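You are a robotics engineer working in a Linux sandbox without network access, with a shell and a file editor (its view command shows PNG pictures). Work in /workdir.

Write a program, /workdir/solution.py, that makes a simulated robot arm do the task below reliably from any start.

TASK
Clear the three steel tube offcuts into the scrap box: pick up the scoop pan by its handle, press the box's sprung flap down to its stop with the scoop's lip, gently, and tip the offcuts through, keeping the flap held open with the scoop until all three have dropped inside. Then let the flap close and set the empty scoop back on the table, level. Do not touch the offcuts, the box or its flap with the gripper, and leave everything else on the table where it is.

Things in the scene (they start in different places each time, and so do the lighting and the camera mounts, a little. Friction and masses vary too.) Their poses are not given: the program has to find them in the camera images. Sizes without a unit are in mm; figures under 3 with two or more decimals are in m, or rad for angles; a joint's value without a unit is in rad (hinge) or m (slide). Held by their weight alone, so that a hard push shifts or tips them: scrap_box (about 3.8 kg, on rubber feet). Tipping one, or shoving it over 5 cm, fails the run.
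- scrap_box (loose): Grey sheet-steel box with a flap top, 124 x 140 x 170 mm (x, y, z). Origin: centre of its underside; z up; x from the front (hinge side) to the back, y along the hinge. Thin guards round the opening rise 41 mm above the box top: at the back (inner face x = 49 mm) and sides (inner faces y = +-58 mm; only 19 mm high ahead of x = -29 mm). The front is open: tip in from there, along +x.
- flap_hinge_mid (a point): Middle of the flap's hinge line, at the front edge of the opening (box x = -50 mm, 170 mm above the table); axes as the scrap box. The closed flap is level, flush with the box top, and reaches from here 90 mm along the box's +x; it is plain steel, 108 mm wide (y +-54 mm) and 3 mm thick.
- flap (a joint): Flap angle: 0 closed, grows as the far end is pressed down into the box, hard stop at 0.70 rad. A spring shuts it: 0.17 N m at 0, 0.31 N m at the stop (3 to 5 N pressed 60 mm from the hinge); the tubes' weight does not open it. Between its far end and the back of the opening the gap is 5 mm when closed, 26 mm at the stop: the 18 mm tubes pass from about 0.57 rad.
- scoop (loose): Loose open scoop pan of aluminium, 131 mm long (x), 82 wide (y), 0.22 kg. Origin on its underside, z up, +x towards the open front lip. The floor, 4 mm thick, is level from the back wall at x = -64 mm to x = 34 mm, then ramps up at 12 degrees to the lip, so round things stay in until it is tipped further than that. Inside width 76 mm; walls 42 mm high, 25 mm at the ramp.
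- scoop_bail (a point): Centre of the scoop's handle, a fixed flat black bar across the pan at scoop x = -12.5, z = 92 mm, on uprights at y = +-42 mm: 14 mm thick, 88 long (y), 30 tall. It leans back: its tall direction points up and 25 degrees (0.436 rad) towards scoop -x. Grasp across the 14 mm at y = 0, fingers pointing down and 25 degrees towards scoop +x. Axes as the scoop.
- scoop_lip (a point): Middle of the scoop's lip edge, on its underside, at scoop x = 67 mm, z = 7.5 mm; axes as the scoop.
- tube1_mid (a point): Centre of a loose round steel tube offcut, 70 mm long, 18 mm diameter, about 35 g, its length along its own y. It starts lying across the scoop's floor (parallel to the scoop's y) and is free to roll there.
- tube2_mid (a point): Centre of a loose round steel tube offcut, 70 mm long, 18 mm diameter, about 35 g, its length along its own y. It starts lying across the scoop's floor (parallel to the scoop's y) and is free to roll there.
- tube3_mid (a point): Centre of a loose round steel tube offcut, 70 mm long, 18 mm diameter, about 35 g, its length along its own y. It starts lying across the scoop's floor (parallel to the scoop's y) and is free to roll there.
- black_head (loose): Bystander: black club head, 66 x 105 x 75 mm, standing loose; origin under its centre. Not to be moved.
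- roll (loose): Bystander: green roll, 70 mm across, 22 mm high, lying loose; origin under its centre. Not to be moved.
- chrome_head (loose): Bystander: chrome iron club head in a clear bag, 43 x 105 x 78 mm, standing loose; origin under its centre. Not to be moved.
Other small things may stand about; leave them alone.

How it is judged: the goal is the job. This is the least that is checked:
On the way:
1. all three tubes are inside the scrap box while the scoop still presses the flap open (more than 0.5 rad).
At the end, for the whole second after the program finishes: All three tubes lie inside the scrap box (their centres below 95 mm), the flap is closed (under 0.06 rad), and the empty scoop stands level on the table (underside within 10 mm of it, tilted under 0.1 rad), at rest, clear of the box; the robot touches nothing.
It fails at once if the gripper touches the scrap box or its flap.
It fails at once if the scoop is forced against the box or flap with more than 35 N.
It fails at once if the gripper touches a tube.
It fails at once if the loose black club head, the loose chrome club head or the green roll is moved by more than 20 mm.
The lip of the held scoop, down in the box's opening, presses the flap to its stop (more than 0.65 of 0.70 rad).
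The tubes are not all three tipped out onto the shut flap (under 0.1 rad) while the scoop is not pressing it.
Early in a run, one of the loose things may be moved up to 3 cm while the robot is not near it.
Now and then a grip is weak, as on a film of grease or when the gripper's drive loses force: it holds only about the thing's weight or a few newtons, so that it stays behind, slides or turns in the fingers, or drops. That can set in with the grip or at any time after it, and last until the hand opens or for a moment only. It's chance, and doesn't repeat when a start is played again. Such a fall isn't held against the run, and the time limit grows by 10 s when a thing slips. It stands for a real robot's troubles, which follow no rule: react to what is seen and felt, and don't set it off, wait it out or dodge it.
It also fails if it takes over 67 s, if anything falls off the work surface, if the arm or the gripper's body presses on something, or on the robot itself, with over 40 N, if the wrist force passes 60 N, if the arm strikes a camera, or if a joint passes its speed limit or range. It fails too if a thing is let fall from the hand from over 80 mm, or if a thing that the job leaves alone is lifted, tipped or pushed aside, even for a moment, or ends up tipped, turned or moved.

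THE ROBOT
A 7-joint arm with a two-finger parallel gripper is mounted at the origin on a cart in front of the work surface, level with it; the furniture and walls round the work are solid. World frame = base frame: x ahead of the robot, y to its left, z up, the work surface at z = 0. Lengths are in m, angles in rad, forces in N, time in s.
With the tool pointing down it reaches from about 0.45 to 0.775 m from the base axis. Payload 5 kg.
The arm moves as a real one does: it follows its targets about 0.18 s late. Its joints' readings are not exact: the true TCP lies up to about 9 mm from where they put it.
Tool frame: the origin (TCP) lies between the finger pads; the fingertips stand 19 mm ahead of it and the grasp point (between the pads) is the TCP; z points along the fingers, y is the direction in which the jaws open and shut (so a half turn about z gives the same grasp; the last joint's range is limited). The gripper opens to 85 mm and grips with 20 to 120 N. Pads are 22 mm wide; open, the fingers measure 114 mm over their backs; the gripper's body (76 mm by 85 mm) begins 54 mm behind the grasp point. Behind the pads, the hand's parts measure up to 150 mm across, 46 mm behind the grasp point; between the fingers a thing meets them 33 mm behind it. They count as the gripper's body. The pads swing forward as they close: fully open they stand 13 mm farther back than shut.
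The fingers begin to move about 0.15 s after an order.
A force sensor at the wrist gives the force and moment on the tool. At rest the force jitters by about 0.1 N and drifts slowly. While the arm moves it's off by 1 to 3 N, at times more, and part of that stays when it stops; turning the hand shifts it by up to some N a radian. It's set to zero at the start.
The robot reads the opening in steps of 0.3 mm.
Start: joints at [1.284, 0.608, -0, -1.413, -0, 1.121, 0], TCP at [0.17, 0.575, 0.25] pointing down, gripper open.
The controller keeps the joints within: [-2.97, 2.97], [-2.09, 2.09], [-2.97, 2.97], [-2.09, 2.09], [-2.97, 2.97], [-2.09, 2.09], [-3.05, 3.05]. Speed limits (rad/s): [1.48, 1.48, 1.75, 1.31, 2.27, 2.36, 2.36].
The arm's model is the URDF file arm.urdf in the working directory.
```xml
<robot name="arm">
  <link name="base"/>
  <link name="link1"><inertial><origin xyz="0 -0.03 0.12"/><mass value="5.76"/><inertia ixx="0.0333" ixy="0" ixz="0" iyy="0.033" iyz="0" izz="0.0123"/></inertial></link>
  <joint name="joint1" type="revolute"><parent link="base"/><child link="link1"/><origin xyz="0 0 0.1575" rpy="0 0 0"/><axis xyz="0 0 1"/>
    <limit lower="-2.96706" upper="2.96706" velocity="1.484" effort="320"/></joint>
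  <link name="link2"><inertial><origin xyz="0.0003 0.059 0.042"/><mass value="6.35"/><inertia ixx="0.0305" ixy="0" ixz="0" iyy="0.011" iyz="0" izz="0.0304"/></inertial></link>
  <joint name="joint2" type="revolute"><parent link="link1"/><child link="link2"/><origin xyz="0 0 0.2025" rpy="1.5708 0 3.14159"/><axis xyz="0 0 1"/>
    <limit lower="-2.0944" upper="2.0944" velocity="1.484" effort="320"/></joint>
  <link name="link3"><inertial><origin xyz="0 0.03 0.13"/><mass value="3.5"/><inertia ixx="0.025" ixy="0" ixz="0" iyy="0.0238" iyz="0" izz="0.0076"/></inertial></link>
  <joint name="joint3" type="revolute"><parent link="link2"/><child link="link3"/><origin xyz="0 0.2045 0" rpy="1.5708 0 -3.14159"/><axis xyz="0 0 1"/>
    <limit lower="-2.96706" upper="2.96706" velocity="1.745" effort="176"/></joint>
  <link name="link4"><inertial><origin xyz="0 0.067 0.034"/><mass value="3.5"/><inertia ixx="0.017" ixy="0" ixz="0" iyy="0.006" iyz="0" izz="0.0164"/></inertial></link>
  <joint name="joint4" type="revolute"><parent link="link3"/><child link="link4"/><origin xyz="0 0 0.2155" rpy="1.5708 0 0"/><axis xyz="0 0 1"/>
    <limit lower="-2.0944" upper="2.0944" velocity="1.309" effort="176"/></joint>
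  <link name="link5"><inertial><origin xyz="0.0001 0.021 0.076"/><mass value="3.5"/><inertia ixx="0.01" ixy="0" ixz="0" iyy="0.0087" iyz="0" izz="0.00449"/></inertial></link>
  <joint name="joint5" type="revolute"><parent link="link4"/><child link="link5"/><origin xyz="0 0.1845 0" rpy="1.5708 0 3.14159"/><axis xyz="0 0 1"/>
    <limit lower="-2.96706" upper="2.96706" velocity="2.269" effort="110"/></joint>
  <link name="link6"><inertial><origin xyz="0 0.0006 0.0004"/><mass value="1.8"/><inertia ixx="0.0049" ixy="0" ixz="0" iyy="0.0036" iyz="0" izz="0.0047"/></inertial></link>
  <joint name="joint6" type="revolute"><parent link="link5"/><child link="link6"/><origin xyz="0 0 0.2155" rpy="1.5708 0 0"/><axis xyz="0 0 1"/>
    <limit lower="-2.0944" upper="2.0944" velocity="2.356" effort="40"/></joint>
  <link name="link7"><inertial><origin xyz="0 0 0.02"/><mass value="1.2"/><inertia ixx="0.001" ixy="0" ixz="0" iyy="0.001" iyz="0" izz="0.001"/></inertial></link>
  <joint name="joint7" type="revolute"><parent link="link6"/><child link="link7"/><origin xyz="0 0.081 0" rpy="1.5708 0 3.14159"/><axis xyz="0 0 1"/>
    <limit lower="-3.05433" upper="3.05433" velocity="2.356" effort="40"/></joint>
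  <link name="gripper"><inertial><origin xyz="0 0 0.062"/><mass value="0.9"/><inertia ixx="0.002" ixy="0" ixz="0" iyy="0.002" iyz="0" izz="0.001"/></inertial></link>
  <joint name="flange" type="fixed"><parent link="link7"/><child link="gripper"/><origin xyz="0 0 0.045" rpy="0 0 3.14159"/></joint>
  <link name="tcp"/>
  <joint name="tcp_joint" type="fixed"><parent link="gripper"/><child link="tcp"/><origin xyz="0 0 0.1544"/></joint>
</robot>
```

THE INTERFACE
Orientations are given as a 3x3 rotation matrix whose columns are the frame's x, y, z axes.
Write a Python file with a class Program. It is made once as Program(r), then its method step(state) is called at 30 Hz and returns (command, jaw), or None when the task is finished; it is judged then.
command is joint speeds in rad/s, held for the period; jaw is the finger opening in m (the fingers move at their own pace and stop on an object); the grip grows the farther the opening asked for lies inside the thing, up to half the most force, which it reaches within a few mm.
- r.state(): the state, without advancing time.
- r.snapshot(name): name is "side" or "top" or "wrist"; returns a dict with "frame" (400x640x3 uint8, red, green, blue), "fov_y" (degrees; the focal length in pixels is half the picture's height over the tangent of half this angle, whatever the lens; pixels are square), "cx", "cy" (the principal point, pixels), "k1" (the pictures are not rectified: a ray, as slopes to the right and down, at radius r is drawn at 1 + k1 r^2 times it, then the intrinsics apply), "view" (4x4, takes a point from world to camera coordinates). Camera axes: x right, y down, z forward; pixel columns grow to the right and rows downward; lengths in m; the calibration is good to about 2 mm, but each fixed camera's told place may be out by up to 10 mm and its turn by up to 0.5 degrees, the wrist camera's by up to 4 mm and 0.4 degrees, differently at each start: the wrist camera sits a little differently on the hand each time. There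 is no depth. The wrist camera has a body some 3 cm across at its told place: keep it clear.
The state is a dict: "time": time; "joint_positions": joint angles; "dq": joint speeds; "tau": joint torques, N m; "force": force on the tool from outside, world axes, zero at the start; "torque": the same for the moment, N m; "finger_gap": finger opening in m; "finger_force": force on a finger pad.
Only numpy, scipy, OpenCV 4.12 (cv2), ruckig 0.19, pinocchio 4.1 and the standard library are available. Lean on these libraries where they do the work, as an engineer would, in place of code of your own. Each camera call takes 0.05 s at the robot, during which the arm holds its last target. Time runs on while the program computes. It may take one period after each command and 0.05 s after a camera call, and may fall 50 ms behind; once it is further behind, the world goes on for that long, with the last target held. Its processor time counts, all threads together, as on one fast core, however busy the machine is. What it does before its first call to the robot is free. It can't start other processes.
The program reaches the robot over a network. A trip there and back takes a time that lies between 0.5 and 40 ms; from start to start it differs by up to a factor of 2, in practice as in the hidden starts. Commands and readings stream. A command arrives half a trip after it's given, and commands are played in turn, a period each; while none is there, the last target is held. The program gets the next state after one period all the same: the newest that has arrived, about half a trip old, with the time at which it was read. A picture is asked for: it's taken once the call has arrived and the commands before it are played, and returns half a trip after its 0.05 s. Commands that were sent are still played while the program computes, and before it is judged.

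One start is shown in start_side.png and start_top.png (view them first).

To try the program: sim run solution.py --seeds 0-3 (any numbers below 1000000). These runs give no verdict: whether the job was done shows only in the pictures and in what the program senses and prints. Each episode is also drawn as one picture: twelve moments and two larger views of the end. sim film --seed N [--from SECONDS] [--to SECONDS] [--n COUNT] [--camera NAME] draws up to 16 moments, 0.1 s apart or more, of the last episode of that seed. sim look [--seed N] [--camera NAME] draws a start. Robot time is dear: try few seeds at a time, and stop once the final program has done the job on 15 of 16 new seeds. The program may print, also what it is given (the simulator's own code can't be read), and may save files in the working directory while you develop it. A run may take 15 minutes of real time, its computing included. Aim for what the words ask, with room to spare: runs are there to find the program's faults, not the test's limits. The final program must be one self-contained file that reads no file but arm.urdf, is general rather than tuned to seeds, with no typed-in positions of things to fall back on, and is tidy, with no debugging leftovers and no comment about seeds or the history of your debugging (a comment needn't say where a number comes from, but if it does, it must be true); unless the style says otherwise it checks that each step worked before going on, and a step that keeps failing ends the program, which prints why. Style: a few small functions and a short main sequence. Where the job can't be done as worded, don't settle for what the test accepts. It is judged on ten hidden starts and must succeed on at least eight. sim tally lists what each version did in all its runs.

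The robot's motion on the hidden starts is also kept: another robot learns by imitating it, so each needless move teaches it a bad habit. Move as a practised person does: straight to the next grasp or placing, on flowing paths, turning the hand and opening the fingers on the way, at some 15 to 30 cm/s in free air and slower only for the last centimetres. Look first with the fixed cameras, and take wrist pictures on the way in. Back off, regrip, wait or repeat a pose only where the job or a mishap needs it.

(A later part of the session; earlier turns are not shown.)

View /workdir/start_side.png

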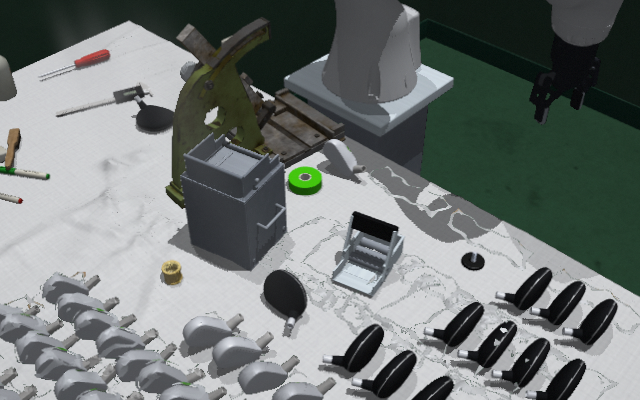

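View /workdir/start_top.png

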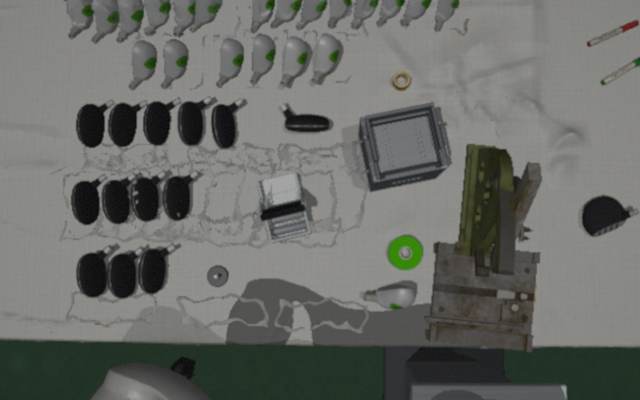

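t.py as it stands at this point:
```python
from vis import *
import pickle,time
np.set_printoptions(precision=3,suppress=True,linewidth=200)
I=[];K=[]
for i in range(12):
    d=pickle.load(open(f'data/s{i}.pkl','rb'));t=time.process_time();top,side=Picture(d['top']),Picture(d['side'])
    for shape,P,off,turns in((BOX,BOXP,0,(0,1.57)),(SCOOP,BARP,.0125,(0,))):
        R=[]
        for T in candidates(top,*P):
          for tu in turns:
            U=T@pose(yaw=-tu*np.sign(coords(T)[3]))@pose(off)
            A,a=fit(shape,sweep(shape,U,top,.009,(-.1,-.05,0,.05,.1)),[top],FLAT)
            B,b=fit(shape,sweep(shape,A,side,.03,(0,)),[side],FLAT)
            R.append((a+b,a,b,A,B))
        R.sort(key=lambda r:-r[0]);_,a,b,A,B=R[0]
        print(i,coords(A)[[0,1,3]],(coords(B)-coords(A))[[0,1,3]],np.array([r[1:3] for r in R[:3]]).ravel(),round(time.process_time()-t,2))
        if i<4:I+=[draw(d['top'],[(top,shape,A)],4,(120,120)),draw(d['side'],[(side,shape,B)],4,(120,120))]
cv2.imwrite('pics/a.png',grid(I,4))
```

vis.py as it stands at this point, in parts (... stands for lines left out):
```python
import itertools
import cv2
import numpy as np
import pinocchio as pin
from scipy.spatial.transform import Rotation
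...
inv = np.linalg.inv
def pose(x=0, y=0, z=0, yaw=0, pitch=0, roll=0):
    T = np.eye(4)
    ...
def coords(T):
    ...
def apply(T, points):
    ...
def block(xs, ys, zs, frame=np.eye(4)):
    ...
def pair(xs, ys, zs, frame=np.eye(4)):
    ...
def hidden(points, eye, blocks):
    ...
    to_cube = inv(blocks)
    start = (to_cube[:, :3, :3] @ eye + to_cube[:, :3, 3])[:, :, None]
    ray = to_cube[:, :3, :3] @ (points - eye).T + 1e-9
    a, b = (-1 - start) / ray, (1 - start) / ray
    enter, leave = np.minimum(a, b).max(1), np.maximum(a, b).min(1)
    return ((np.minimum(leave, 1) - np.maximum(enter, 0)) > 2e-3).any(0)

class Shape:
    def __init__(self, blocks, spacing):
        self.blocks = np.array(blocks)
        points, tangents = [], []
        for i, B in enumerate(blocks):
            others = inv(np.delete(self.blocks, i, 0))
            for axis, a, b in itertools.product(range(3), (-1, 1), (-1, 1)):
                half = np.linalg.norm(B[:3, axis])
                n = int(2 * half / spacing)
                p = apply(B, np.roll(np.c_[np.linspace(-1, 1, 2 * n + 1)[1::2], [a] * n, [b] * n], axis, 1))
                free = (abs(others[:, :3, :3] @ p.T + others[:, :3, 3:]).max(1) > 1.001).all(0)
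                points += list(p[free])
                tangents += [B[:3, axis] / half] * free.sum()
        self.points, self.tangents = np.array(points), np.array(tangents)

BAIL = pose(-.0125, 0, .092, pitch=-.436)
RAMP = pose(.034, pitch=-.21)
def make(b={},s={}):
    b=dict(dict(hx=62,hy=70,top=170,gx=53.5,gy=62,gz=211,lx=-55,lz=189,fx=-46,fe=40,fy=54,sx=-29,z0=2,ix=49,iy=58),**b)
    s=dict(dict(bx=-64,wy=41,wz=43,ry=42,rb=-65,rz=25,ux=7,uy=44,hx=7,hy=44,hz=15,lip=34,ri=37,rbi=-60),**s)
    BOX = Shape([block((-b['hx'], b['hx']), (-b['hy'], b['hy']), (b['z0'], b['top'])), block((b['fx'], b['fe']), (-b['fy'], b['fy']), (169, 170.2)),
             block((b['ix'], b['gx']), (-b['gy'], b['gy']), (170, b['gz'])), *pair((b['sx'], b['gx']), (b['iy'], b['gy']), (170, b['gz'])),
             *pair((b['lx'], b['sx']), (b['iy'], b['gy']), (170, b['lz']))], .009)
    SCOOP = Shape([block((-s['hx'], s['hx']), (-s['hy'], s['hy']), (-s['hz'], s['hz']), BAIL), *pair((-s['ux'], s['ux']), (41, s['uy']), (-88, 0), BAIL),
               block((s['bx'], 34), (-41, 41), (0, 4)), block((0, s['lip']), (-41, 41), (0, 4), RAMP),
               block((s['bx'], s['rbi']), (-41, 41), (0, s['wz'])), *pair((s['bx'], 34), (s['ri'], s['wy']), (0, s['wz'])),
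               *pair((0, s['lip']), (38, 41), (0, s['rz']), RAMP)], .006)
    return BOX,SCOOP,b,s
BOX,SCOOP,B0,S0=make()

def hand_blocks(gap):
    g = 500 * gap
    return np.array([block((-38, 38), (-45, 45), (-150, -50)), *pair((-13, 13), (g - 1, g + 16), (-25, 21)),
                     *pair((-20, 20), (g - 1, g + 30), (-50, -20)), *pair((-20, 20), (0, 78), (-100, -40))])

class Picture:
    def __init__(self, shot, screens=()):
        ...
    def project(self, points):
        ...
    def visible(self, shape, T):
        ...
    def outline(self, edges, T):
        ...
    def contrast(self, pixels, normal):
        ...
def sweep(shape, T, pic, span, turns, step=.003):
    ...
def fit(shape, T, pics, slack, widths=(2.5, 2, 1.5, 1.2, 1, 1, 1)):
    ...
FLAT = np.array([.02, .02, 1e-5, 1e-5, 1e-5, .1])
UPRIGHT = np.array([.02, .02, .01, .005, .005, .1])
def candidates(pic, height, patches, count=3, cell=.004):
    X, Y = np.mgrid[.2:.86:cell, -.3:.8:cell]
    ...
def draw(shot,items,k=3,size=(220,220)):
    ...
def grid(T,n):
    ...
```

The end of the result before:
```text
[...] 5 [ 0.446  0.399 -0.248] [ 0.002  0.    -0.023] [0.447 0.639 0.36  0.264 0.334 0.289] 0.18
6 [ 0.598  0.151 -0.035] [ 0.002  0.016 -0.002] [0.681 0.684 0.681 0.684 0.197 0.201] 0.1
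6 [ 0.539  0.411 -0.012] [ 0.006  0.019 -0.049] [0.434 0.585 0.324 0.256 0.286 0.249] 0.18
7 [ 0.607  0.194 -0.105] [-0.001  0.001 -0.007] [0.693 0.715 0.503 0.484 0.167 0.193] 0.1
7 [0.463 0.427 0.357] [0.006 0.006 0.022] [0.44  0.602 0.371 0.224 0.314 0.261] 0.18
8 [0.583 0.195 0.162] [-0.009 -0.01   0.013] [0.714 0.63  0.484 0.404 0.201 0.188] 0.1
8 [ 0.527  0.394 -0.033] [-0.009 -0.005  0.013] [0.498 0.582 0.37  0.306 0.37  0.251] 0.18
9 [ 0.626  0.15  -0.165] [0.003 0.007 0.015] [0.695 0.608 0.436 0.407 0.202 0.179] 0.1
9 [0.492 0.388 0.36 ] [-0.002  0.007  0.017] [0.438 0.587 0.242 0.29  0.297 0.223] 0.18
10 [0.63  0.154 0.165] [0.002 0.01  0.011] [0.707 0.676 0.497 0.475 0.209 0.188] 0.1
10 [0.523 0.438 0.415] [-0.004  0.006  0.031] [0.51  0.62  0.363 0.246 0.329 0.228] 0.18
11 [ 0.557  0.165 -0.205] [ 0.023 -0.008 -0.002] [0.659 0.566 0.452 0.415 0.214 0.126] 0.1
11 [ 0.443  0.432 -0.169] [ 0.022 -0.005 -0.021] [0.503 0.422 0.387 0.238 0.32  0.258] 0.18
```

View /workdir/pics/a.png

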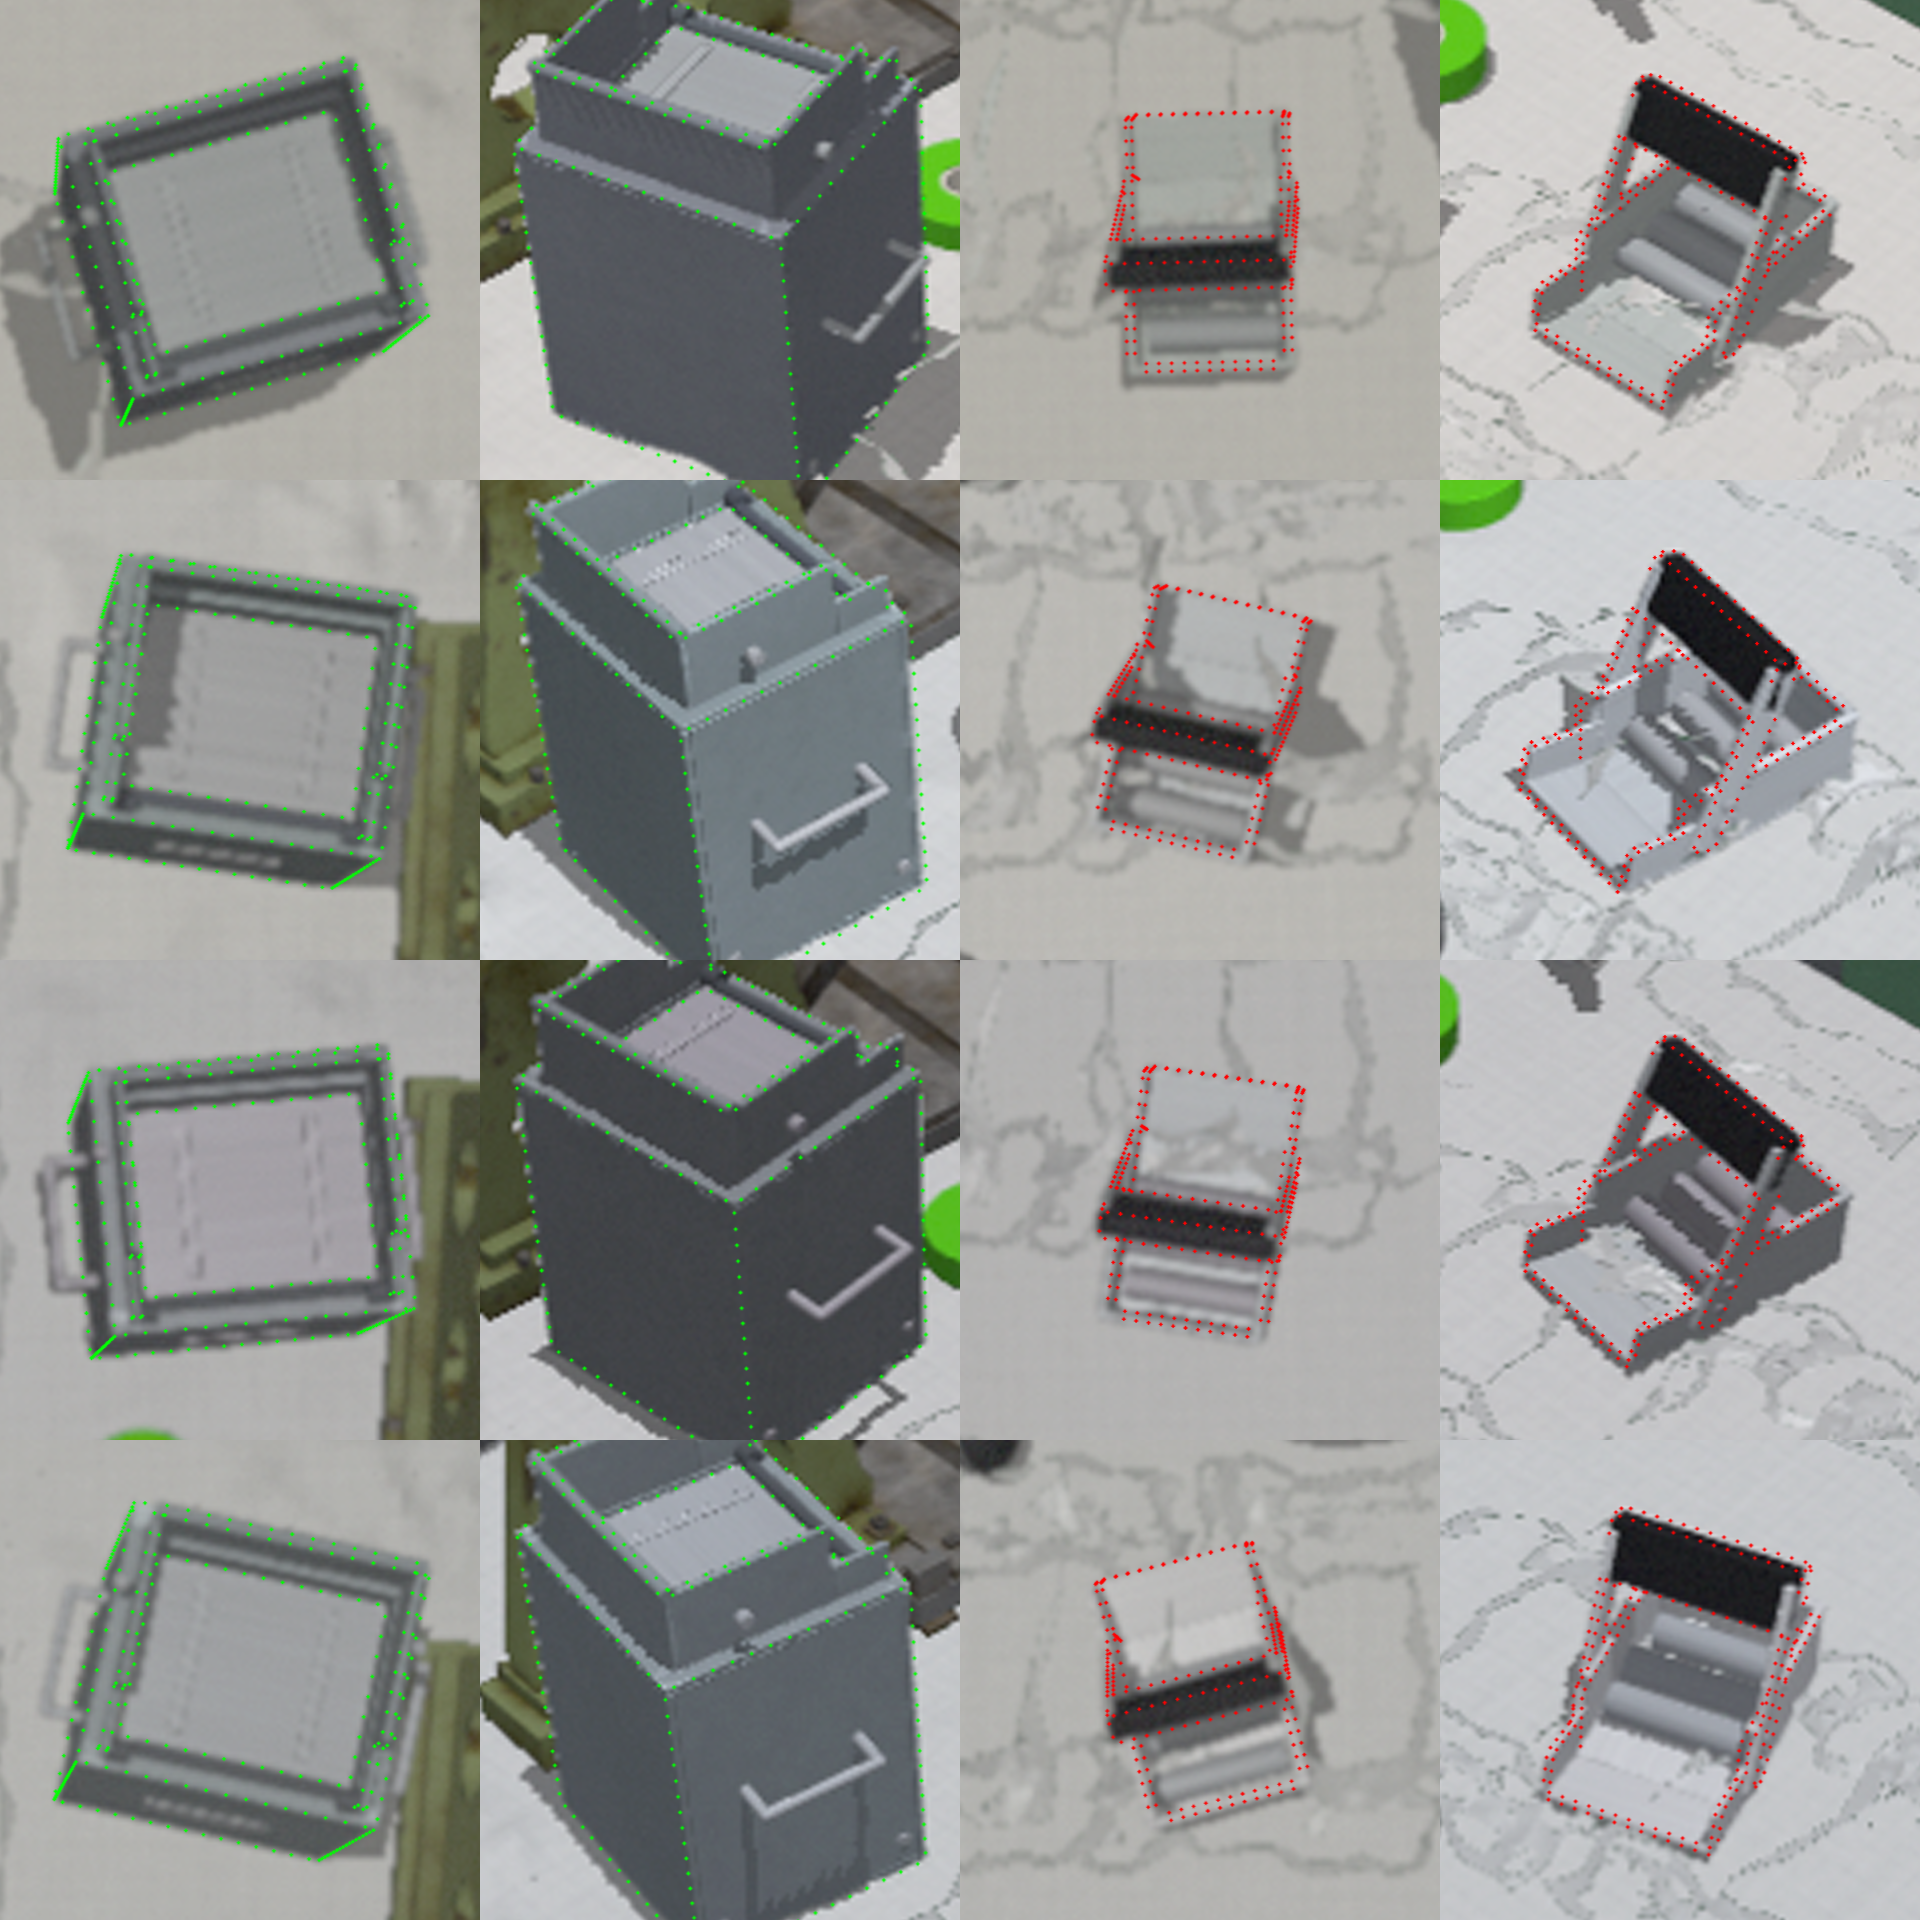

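```bash
cd /workdir; cat >> vis.py <<'E'
def find(top,side,shape,P,off,turns):
    R=[]
    for T in candidates(top,*P):
        for tu in turns:
            U=T@pose(yaw=-tu*np.sign(coords(T)[3]))@pose(off)
            A,a=fit(shape,sweep(shape,U,top,.009,(-.1,-.05,0,.05,.1)),[top],FLAT)
            B,b=fit(shape,sweep(shape,A,side,.03,(0,)),[side],FLAT)
            R.append((a+b,A,B))
    return max(R,key=lambda r:r[0])[1:]
MOUNT=np.array([[ 0.0007,-0.9515,-0.3076,0.0787],[1,0.0011,-0.0013,-0.0007],[0.0016,-0.3076,0.9515,-0.1239],[0,0,0,1]])
E
cat > t.py <<'E'
from vis import *
import pickle,time,glob
np.set_printoptions(precision=4,suppress=True,linewidth=200)
BOX,SCOOP,b,s=make({},dict(bx=-67,rbi=-63))
I=[];obs=[[],[]]
for f in sorted(glob.glob('data/w*.pkl')):
    P,_=pickle.load(open(f,'rb'));top,side=Picture(P[0]),Picture(P[1])
    for k,(shape,args,idx) in enumerate(((BOX,(BOXP,0,(0,1.57)),(6,7,8,9)),(SCOOP,(BARP,.0125,(0,)),(2,3,4,5,6)))):
        A,B=find(top,side,shape,*args);print(coords(A),coords(B))
        for i in idx:
            t=time.process_time()
            w=Picture(P[i],inv(P[i]['view'])@inv(MOUNT)@hand_blocks(.05))
            U=sweep(shape,A,w,.045,(-.06,0,.06));t1=time.process_time()
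            T,sc=fit(shape,U,[w],UPRIGHT);print('  ',i,P[i]['tag'],coords(T),round(sc,3),round(t1-t,3),round(time.process_time()-t1,3))
            obs[k].append((w,T,P[i]))
for i in range(12):
    d=pickle.load(open(f'data/s{i}.pkl','rb'));top,side=Picture(d['top']),Picture(d['side'])
    obs[0].append((side,find(top,side,BOX,BOXP,0,(0,1.57))[1],d['side']));obs[1].append((side,find(top,side,SCOOP,BARP,.0125,(0,))[1],d['side']))
for k,(dims,keys) in enumerate(((b,'gx gy gz lx lz fx ix iy sx'.split()),(s,'bx rbi wy wz ri rz ux uy hy hx hz lip'.split()))):
    for key in keys:
        row=[]
        for dv in (-3,-2,-1,0,1,2,3):
            dd=dict(dims);dd[key]+=dv
            try:
                sh=make(dd,{})[0] if k==0 else make({},dd)[1]
                row.append(np.mean([fit(sh,T,[w],UPRIGHT,(1,1,1))[1] for w,T,_ in obs[k]]))
            except Exception: row.append(0)
        print(key,dims[key],np.array(row))
cv2.imwrite('pics/a.png',grid([draw(p,[(w,sh,T)],3,(220,220)) for sh,o in ((BOX,[obs[0][j] for j in (1,3,7)]),(SCOOP,[obs[1][j] for j in (0,3,4,8,10,13)])) for w,T,p in o],3))
E
OMP_NUM_THREADS=1 python t.py
```

View /workdir/pics/a.png

```text
[ 0.5882  0.2097 -0.      0.2558 -0.     -0.    ] [ 0.5939  0.1953 -0.      0.2508  0.     -0.    ]
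   6 mov [ 0.6222  0.185   0.0024  0.2275 -0.0005  0.0013] 0.632 0.005 0.002
   7 still [ 0.6212  0.1858  0.0068  0.2464 -0.002   0.0009] 0.6 0.006 0.003
   8 mov [ 0.6236  0.184   0.0063  0.2503 -0.0044 -0.0019] 0.662 0.008 0.003
   9 still [ 0.6242  0.1837  0.0062  0.2486 -0.0053 -0.0003] 0.646 0.009 0.003
[ 0.4645  0.4147  0.     -0.      0.      0.    ] [ 0.4697  0.4025  0.      0.0079 -0.      0.    ]
   2 mov [ 0.4787  0.4022 -0.0043  0.0309 -0.0013 -0.0005] 0.533 0.007 0.003
   3 still [ 0.4785  0.4026 -0.0045  0.0232 -0.0028 -0.0002] 0.579 0.009 0.003
   4 mov [ 0.4781  0.4029 -0.0037  0.0184 -0.0028 -0.0003] 0.536 0.008 0.003
   5 still [ 0.478   0.4037 -0.0025  0.0155 -0.0033  0.0002] 0.475 0.007 0.003
   6 mov [ 0.4769  0.4035  0.0028  0.0198 -0.0035  0.0009] 0.536 0.008 0.004
[ 0.6092  0.149   0.     -0.2257 -0.      0.    ] [ 0.6059  0.1577 -0.     -0.2155  0.     -0.    ]
   6 mov [ 0.6155  0.1282 -0.0004 -0.2116 -0.0001  0.    ] 0.71 0.003 0.002
   7 still [ 0.6152  0.1284 -0.0001 -0.2094 -0.0006  0.0007] 0.618 0.004 0.002
   8 mov [ 0.6138  0.1294  0.007  -0.2173 -0.0006  0.0018] 0.652 0.007 0.003
   9 still [ 0.6146  0.1289  0.0077 -0.2196 -0.0023  0.0028] 0.658 0.007 0.003
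[ 0.5279  0.4315  0.      0.2391  0.     -0.    ] [ 0.5195  0.4409  0.      0.2942  0.     -0.    ]
   2 mov [ 0.5322  0.4341 -0.0018  0.2736  0.0004  0.0011] 0.551 0.007 0.004
   3 still [ 0.5323  0.4349 -0.001   0.2726 -0.0013  0.0007] 0.559 0.008 0.004
   4 mov [ 0.5332  0.4347 -0.0022  0.2677 -0.0002  0.0002] 0.532 0.008 0.003
   5 still [ 0.5331  0.4351 -0.0011  0.2699 -0.0005  0.0001] 0.542 0.008 0.003
   6 mov [ 0.5315  0.435  -0.0013  0.2853 -0.0023 -0.0003] 0.583 0.008 0.003
[ 0.5867  0.1534  0.     -0.1808 -0.      0.    ] [ 0.6006  0.1701 -0.     -0.1798 -0.     -0.    ]
   6 mov [ 0.601   0.1582  0.0026 -0.1802 -0.0009  0.0007] 0.764 0.003 0.002
   7 still [ 0.6011  0.1585  0.0026 -0.1809 -0.003   0.0037] 0.69 0.004 0.002
   8 mov [ 0.6019  0.1577  0.0051 -0.1832 -0.0056  0.004 ] 0.733 0.006 0.003
   9 still [ 0.6026  0.1577  0.0049 -0.1832 -0.0068  0.0051] 0.73 0.007 0.003
[ 0.5096  0.4236 -0.     -0.2589 -0.      0.    ] [ 0.5244  0.4353 -0.     -0.2551 -0.      0.    ]
   2 mov [ 0.5117  0.4171 -0.0005 -0.3361 -0.0004 -0.0017] 0.609 0.006 0.003
   3 still [ 0.5114  0.4217 -0.     -0.2653 -0.0013 -0.0009] 0.615 0.007 0.003
   4 mov [ 0.5109  0.4203  0.0001 -0.275  -0.0012  0.0002] 0.595 0.007 0.003
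   5 still [ 0.5114  0.4181 -0.0018 -0.2871 -0.0002 -0.    ] 0.563 0.007 0.003
   6 mov [ 0.5119  0.4211 -0.0061 -0.2708 -0.0017 -0.0002] 0.548 0.008 0.003
gx 53.5 [0.6711 0.6757 0.6751 0.6754 0.6801 0.6798 0.6767]
gy 62 [0.6401 0.6625 0.6704 0.6754 0.6774 0.6704 0.6655]
gz 211 [0.6693 0.671  0.672  0.6754 0.6755 0.6745 0.6704]
lx -55 [0.6761 0.676  0.6754 0.6754 0.6744 0.6726 0.6717]
lz 189 [0.679  0.6791 0.6793 0.6754 0.6755 0.6753 0.6735]
fx -46 [0.6616 0.669  0.6736 0.6754 0.6756 0.6726 0.6643]
ix 49 [0.6763 0.6792 0.6793 0.6754 0.677  0.6811 0.6789]
iy 58 [0.6615 0.6671 0.6756 0.6754 0.6707 0.6644 0.6417]
sx -29 [0.6693 0.6717 0.674  0.6754 0.6731 0.6697 0.668 ]
bx -67 [0.5525 0.5592 0.5622 0.5647 0.5615 0.5561 0.5586]
rbi -63 [0.5643 0.5602 0.5538 0.5647 0.5663 0.5635 0.5568]
wy 41 [0.555  0.5588 0.5604 0.5647 0.5566 0.545  0.5333]
wz 43 [0.5612 0.5671 0.5648 0.5647 0.565  0.5659 0.5643]
ri 37 [0.5443 0.5547 0.5603 0.5647 0.573  0.5675 0.5714]
rz 25 [0.5635 0.5633 0.5643 0.5647 0.5646 0.5628 0.5619]
ux 7 [0.543  0.5491 0.557  0.5647 0.5764 0.5787 0.573 ]
uy 44 [0.     0.5595 0.5617 0.5647 0.5625 0.5568 0.5496]
hy 44 [0.5566 0.5592 0.562  0.5647 0.564  0.5585 0.5503]
hx 7 [0.5312 0.5523 0.568  0.5647 0.5502 0.5297 0.5069]
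hz 15 [0.5581 0.5617 0.5644 0.5647 0.5616 0.5564 0.5479]
lip 34 [0.5591 0.5598 0.5615 0.5647 0.5649 0.5624 0.5553]
```

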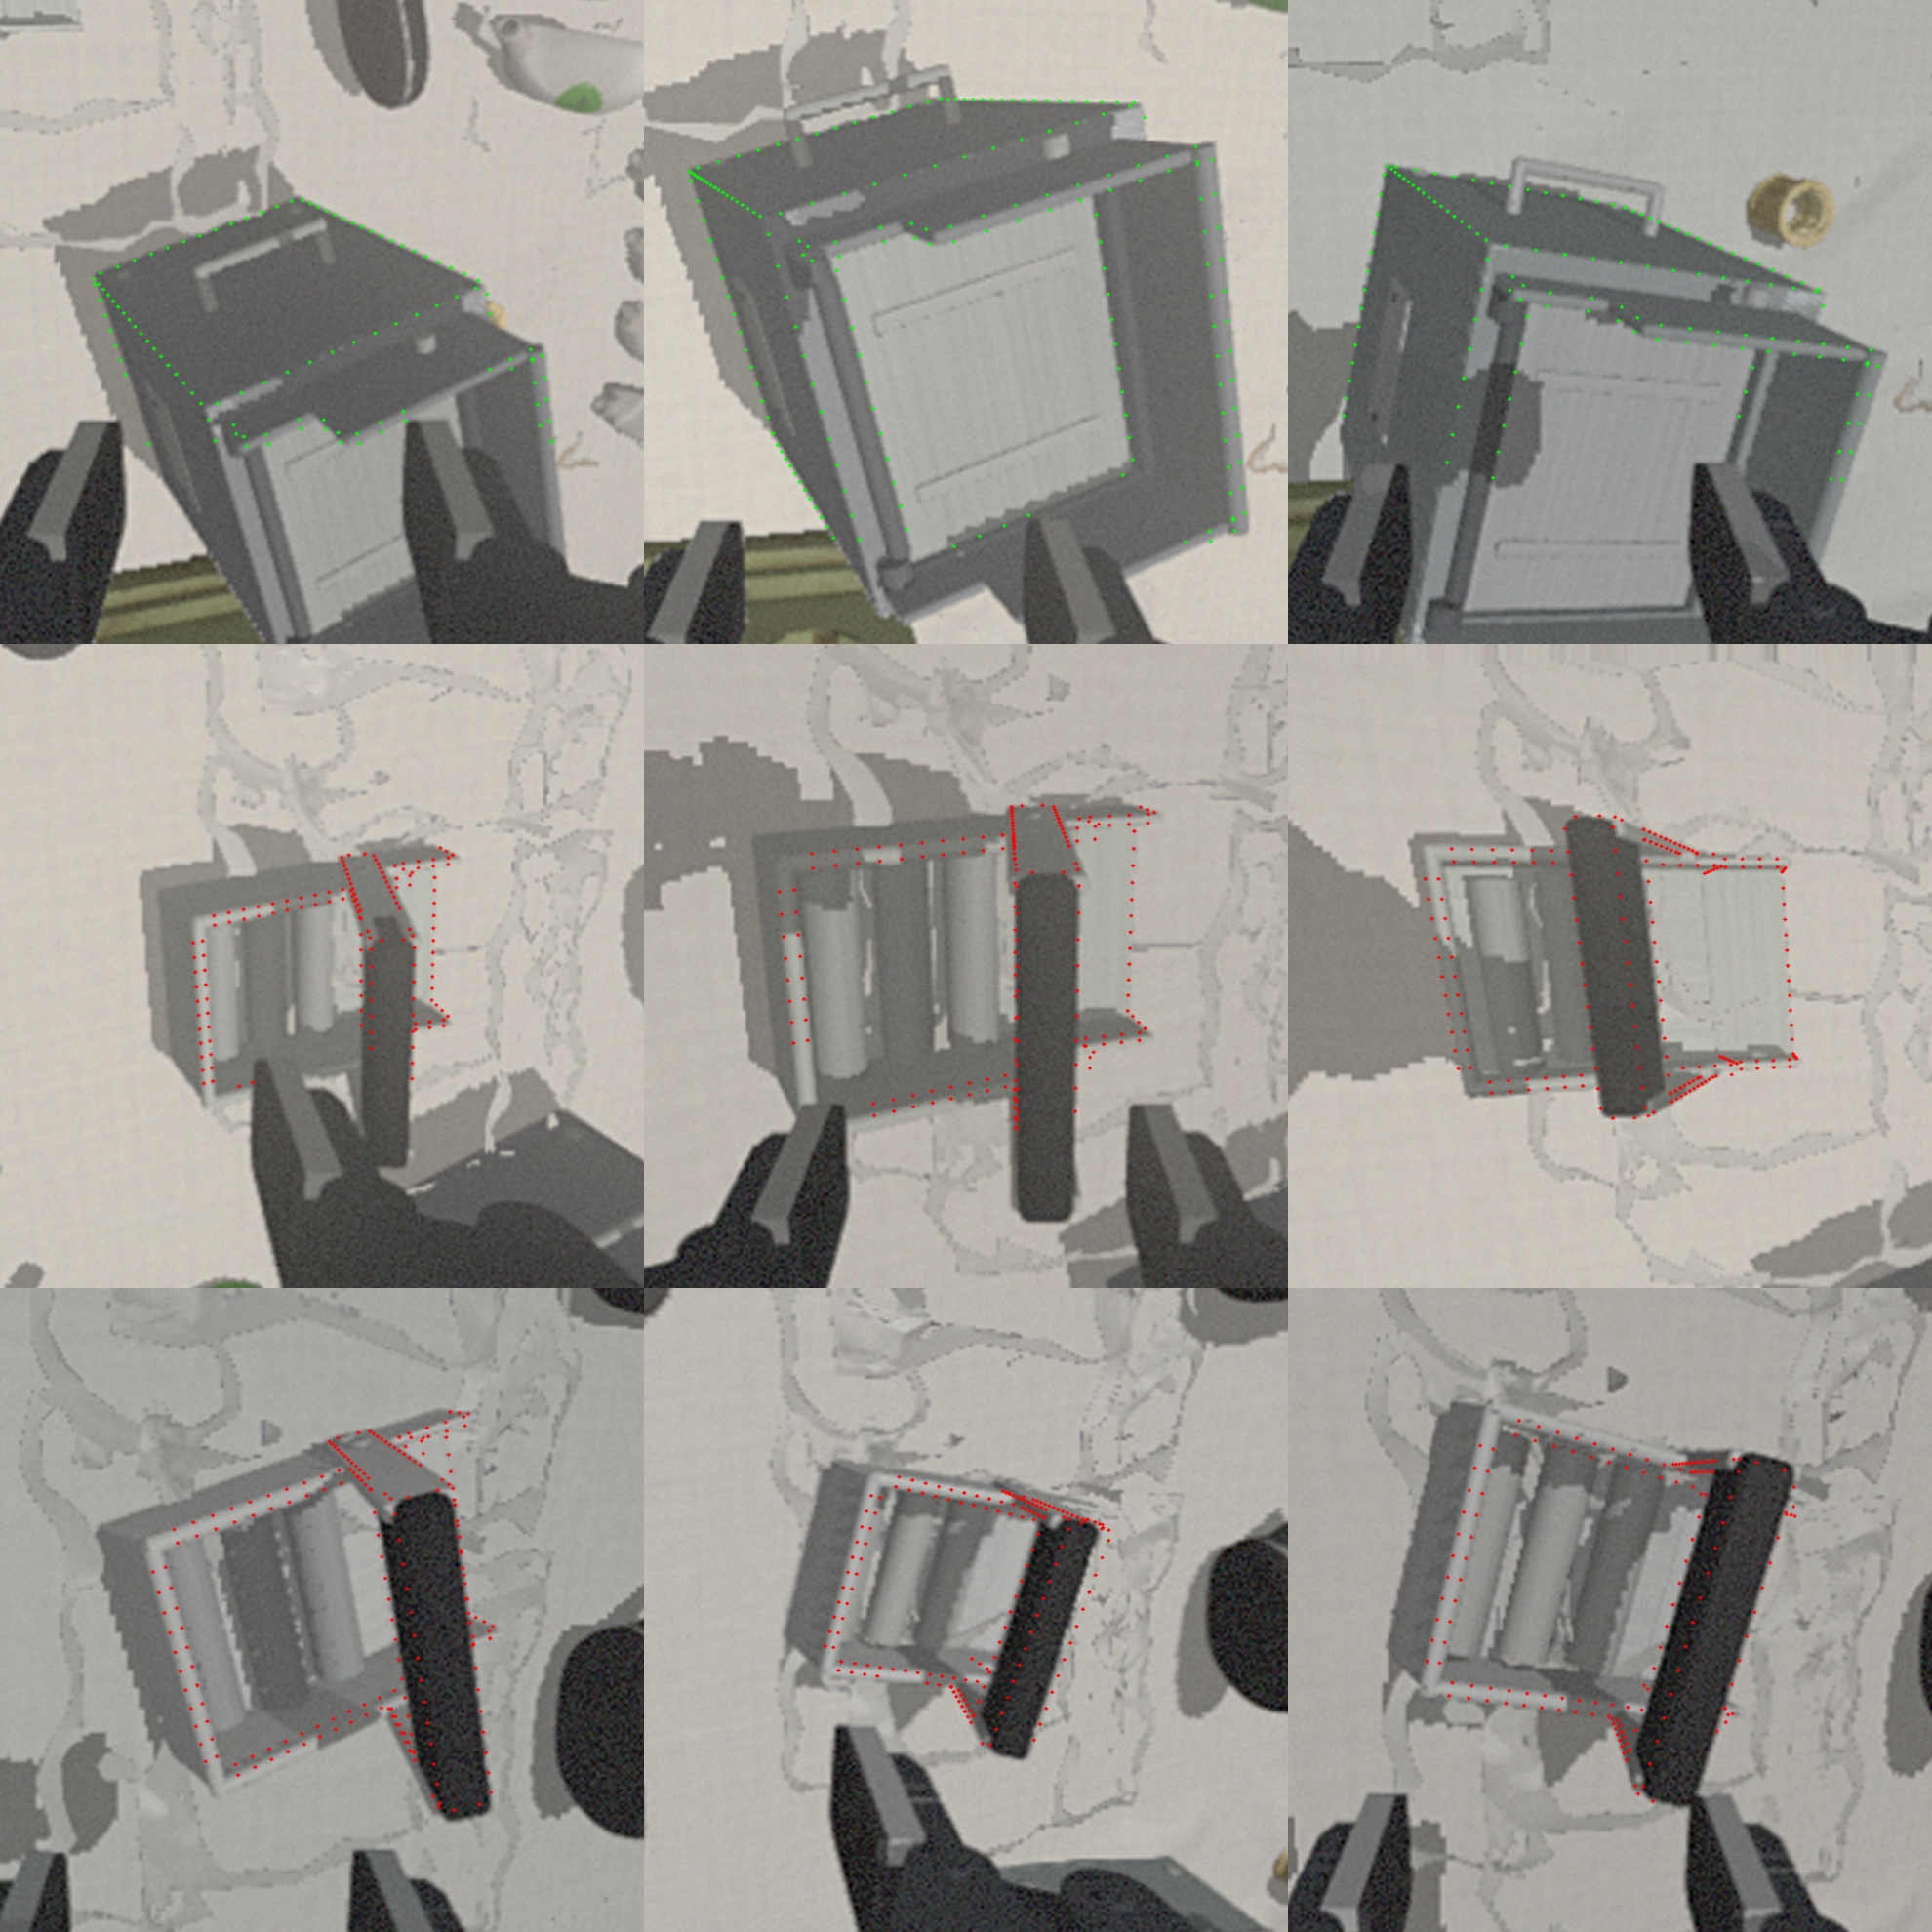

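```bash
cd /workdir; python - <<'E'
s=open('vis.py').read()
a=s.index("class Shape:");b=s.index("BAIL =")
s=s[:a]+'''class Shape:
    def __init__(self, blocks, spacing):
        self.blocks = np.array(blocks)
        to_cube, points, tangents = inv(self.blocks), [], []
        for B, axis, a, b in itertools.product(blocks, range(3), (-1, 1), (-1, 1)):
            half = np.linalg.norm(B[:3, :3], axis=0)
            along, u, v = np.roll(B[:3, :3] / half, -axis, 1).T
            n = int(2 * half[axis] / spacing)
            p = apply(B, np.roll(np.c_[np.linspace(-1, 1, 2 * n + 1)[1::2], [a] * n, [b] * n], axis, 1))
            solid = sum((abs(to_cube[:, :3, :3] @ (p + 1e-4 * d).T + to_cube[:, :3, 3:]).max(1) < 1).any(0)
                        for d in (u + v, u - v, v - u, -u - v))
            points += list(p[solid == 1])
            tangents += [along] * (solid == 1).sum()
        self.points, self.tangents = np.array(points), np.array(tangents)

'''+s[b:]
a=s.index("def make(");b=s.index("BOX,SCOOP,B0")
s=s[:a]+'''def make(b={},s={}):
    b=dict(dict(hx=62,hy=70,top=170,gx=55,gy=62,gz=211,bz=212,lx=-55,lz=189,fx=-46,fe=40,fy=54,sx=-29,z0=2,ix=49,iy=58),**b)
    s=dict(dict(bx=-67,wy=41,wz=43,rz=25,ux=9,uy=44,hx=7,hy=44,hz=15,lip=34,ri=38,rbi=-63,ut=0,ub=-88,we=34),**s)
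    BOX = Shape([block((-b['hx'], b['hx']), (-b['hy'], b['hy']), (b['z0'], b['top'])), block((b['fx'], b['fe']), (-b['fy'], b['fy']), (169, 170.2)),
             block((b['ix'], b['gx']), (-b['gy'], b['gy']), (170, b['bz'])), *pair((b['sx'], b['ix']), (b['iy'], b['gy']), (170, b['gz'])),
             *pair((b['lx'], b['sx']), (b['iy'], b['gy']), (170, b['lz']))], .009)
    SCOOP = Shape([block((-s['hx'], s['hx']), (-s['hy'], s['hy']), (-s['hz'], s['hz']), BAIL), *pair((-s['ux'], s['ux']), (41, s['uy']), (s['ub'], s['ut']), BAIL),
               block((s['rbi'], 34), (-s['ri'], s['ri']), (0, 4)), block((0, s['lip']), (-s['ri'], s['ri']), (0, 4), RAMP),
               block((s['bx'], s['rbi']), (-s['ri'], s['ri']), (0, s['wz'])), *pair((s['bx'], s['we']), (s['ri'], s['wy']), (0, s['wz'])),
               *pair((0, s['lip']), (38, 41), (0, s['rz']), RAMP)], .006)
    return BOX,SCOOP,b,s
'''+s[b:]
s=s.replace("return np.array([block((-38, 38), (-45, 45), (-150, -50)), *pair((-13, 13), (g - 1, g + 16), (-25, 21)),\n                     *pair((-20, 20), (g - 1, g + 30), (-50, -20)), *pair((-20, 20), (0, 78), (-100, -40))])","return np.array([block((-38, 38), (-45, 45), (-150, -58)), *pair((-14, 14), (g - 3, g + 16), (-25, 21)),\n                     *pair((-17, 17), (g - 3, g + 45), (-90, -20))])")
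open('vis.py','w').write(s)
E
cat > t.py <<'E'
from vis import *
import pickle,time,glob
np.set_printoptions(precision=4,suppress=True,linewidth=200)
BOX,SCOOP,b,s=make()
obs=[[],[]]
for f in sorted(glob.glob('data/w*.pkl')):
    P,_=pickle.load(open(f,'rb'));top,side=Picture(P[0]),Picture(P[1])
    for k,(shape,args,idx) in enumerate(((BOX,(BOXP,0,(0,1.57)),(6,7,8,9)),(SCOOP,(BARP,.0125,(0,)),(2,3,4,5,6)))):
        A,B=find(top,side,shape,*args)
        W=[Picture(P[i],inv(P[i]['view'])@inv(MOUNT)@hand_blocks(.05)) for i in idx]
        U=sweep(shape,A,W[1],.045,(-.06,0,.06));T,sc=fit(shape,U,W,UPRIGHT);T,sc=fit(shape,T,W,UPRIGHT)
        obs[k].append([W,T,[P[i] for i in idx]])
for i in range(12):
    d=pickle.load(open(f'data/s{i}.pkl','rb'));top,side=Picture(d['top']),Picture(d['side'])
    obs[0].append([[side],find(top,side,BOX,BOXP,0,(0,1.57))[1],0]);obs[1].append([[side],find(top,side,SCOOP,BARP,.0125,(0,))[1],0])
for k,(dims,keys) in enumerate(((b,'gx gy gz bz lx lz fx ix iy sx hx hy top fe fy z0'.split()),(s,'bx rbi wy wz ri rz ux uy hy hx hz lip ut ub we'.split()))):
  for it in range(2):
    for key in keys:
        row=[];DV=np.array((-2,-1,-.5,0,.5,1,2))
        for dv in DV:
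            dd=dict(dims);dd[key]+=dv
            sh=make(dd,{})[0] if k==0 else make({},dd)[1]
            row.append(np.average([fit(sh,T,W,UPRIGHT,(1,1,1))[1] for W,T,_ in obs[k]],weights=[len(o[0])*2-1 for o in obs[k]]))
        if it:print(key,dims[key],np.array(row))
        if key not in('hx','hy','top','fe','fy','hz') or (k==1 and key=='hy'): dims[key]+=float(DV[np.argmax(row)]) if max(row)>row[3]+.002 else 0
    sh=make(dims,{})[0] if k==0 else make({},dims)[1]
    for o in obs[k]: o[1]=fit(sh,o[1],o[0],UPRIGHT)[0]
  print(dims)
  for W,T,_ in obs[k][:3]:
    print(coords(T))
    for w in W: U,sc=fit(sh,T@pose(.001,.001,-.002),[w],UPRIGHT);print('    ',coords(U)-coords(T),round(sc,2))
E
OMP_NUM_THREADS=1 python t.py
```

```text
gx 55 [0.6738 0.6776 0.6783 0.6782 0.6772 0.6764 0.6725]
gy 62 [0.6674 0.6775 0.6771 0.6782 0.6767 0.6731 0.654 ]
gz 211 [0.6778 0.6771 0.6774 0.6782 0.6783 0.6777 0.6752]
bz 214.0 [0.6723 0.6767 0.6775 0.6782 0.6781 0.6776 0.6733]
lx -55 [0.6789 0.6785 0.6788 0.6782 0.6771 0.6767 0.6764]
lz 188.0 [0.6778 0.6782 0.678  0.6782 0.676  0.6758 0.6749]
fx -46 [0.6606 0.6724 0.6759 0.6782 0.6794 0.6801 0.6785]
ix 49 [0.6758 0.6779 0.6782 0.6782 0.6777 0.6765 0.6734]
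iy 58 [0.6597 0.6728 0.6765 0.6782 0.6783 0.6778 0.6669]
sx -29 [0.6739 0.6775 0.6784 0.6782 0.6782 0.6769 0.6745]
hx 62 [0.653  0.6691 0.6749 0.6782 0.679  0.68   0.6725]
hy 70 [0.6614 0.6743 0.6769 0.6782 0.6769 0.6738 0.6643]
top 170 [0.6781 0.6718 0.6719 0.6782 0.6678 0.6665 0.6615]
fe 40 [0.6693 0.675  0.677  0.6782 0.6788 0.6792 0.6795]
fy 54 [0.6748 0.677  0.677  0.6782 0.6782 0.6782 0.6777]
z0 2 [0.6789 0.6786 0.6782 0.6782 0.6777 0.6772 0.6762]
{'hx': 62, 'hy': 70, 'top': 170, 'gx': 55, 'gy': 62, 'gz': 211, 'bz': 214.0, 'lx': -55, 'lz': 188.0, 'fx': -46, 'fe': 40, 'fy': 54, 'sx': -29, 'z0': 2, 'ix': 49, 'iy': 58}
[ 0.6246  0.1842  0.0023  0.2508 -0.0069  0.0056]
     [-0.0021  0.0014  0.0008 -0.0027 -0.0014  0.0014] 0.67
     [-0.0012  0.0007  0.0001 -0.0017 -0.0004  0.0014] 0.65
     [ 0.0001 -0.0001 -0.     -0.0016 -0.0006 -0.0008] 0.68
     [ 0.0002 -0.0003  0.0011 -0.0034 -0.0016 -0.0019] 0.68
[ 0.6151  0.1294  0.0032 -0.2168  0.002   0.0104]
     [-0.0006 -0.0001 -0.002   0.0047 -0.      0.    ] 0.68
     [-0.0002 -0.0002 -0.0025  0.0059 -0.0002  0.0002] 0.62
     [-0.0003  0.      0.0001  0.0001  0.0001 -0.0006] 0.67
     [ 0.0004 -0.0001  0.0004 -0.0049 -0.0019 -0.0001] 0.67
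[ 0.6031  0.158   0.0029 -0.181  -0.0095  0.0091]
     [-0.0024  0.0008  0.0007 -0.0039 -0.0007  0.0005] 0.76
     [-0.0017  0.0015  0.0011 -0.0017 -0.0004  0.0008] 0.72
     [ 0.0001 -0.0003 -0.0001 -0.0029 -0.0005 -0.0002] 0.76
     [ 0.0005 -0.0003  0.0003 -0.0044 -0.0022 -0.0011] 0.76
bx -67 [0.5852 0.5949 0.5946 0.5952 0.594  0.5882 0.5819]
rbi -63 [0.5887 0.5867 0.5921 0.5952 0.5965 0.5964 0.5918]
wy 41 [0.5728 0.5797 0.583  0.5952 0.5935 0.5927 0.5839]
wz 43 [0.5876 0.5921 0.5934 0.5952 0.596  0.5951 0.5918]
ri 38 [0.5776 0.5859 0.5893 0.5952 0.5904 0.5895 0.5868]
rz 23.0 [0.5916 0.5949 0.5954 0.5952 0.5946 0.5907 0.5907]
ux 9 [0.5806 0.5928 0.5945 0.5952 0.5955 0.5924 0.5698]
uy 44 [0.5839 0.5908 0.593  0.5952 0.5925 0.5917 0.5845]
hy 44 [0.5882 0.59   0.5905 0.5952 0.5942 0.5957 0.5889]
hx 7 [0.5783 0.5975 0.5968 0.5952 0.59   0.5791 0.554 ]
hz 15 [0.5941 0.5943 0.5953 0.5952 0.5939 0.5916 0.5873]
lip 34 [0.5944 0.5942 0.594  0.5952 0.5947 0.5947 0.5911]
ut 0 [0.5932 0.5941 0.5945 0.5952 0.5953 0.5956 0.5951]
ub -88 [0.5956 0.5943 0.5945 0.5952 0.5951 0.5956 0.5964]
we 32.0 [0.5882 0.59   0.5908 0.5952 0.5949 0.5933 0.5921]
{'bx': -67, 'wy': 41, 'wz': 43, 'rz': 23.0, 'ux': 9, 'uy': 44, 'hx': 7, 'hy': 44, 'hz': 15, 'lip': 34, 'ri': 38, 'rbi': -63, 'ut': 0, 'ub': -88, 'we': 32.0}
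[ 0.4787  0.4027 -0.0022  0.0226 -0.0158 -0.004 ]
     [ 0.0011 -0.0012 -0.0024  0.0043  0.0013  0.0002] 0.58
     [ 0.0006 -0.0004 -0.0011 -0.0005 -0.0003  0.0002] 0.63
     [ 0.0002 -0.0002 -0.0005 -0.0016  0.     -0.0006] 0.61
     [ 0.0001  0.0003  0.0002 -0.0019  0.0005 -0.0001] 0.57
     [-0.0007  0.0006  0.0014 -0.0049  0.0006  0.0017] 0.55
[0.5312 0.4348 0.0002 0.2747 0.002  0.0027]
     [ 0.0012 -0.0012 -0.0031  0.0016  0.0026  0.0012] 0.61
     [ 0.0013 -0.0004 -0.0021  0.002  -0.0003  0.0007] 0.61
     [ 0.0014 -0.0004 -0.0019 -0.0015  0.0011 -0.    ] 0.59
     [ 0.0015 -0.0001 -0.0013 -0.0022  0.0009  0.0002] 0.61
     [-0.0005  0.0007 -0.0005  0.0015 -0.0021  0.0002] 0.58
[ 0.5128  0.4207  0.0014 -0.2739 -0.0292  0.0078]
     [ 0.0012 -0.0009 -0.0012  0.0024 -0.0008  0.0015] 0.64
     [-0.0003  0.0003  0.0005  0.0001 -0.0007  0.0008] 0.6
     [-0.     -0.0001  0.0001  0.0028 -0.0011  0.0004] 0.62
     [-0.0005  0.0005  0.001   0.0054 -0.0008  0.0008] 0.59
     [ 0.0004  0.0007 -0.0028 -0.009   0.0023 -0.0007] 0.6
```

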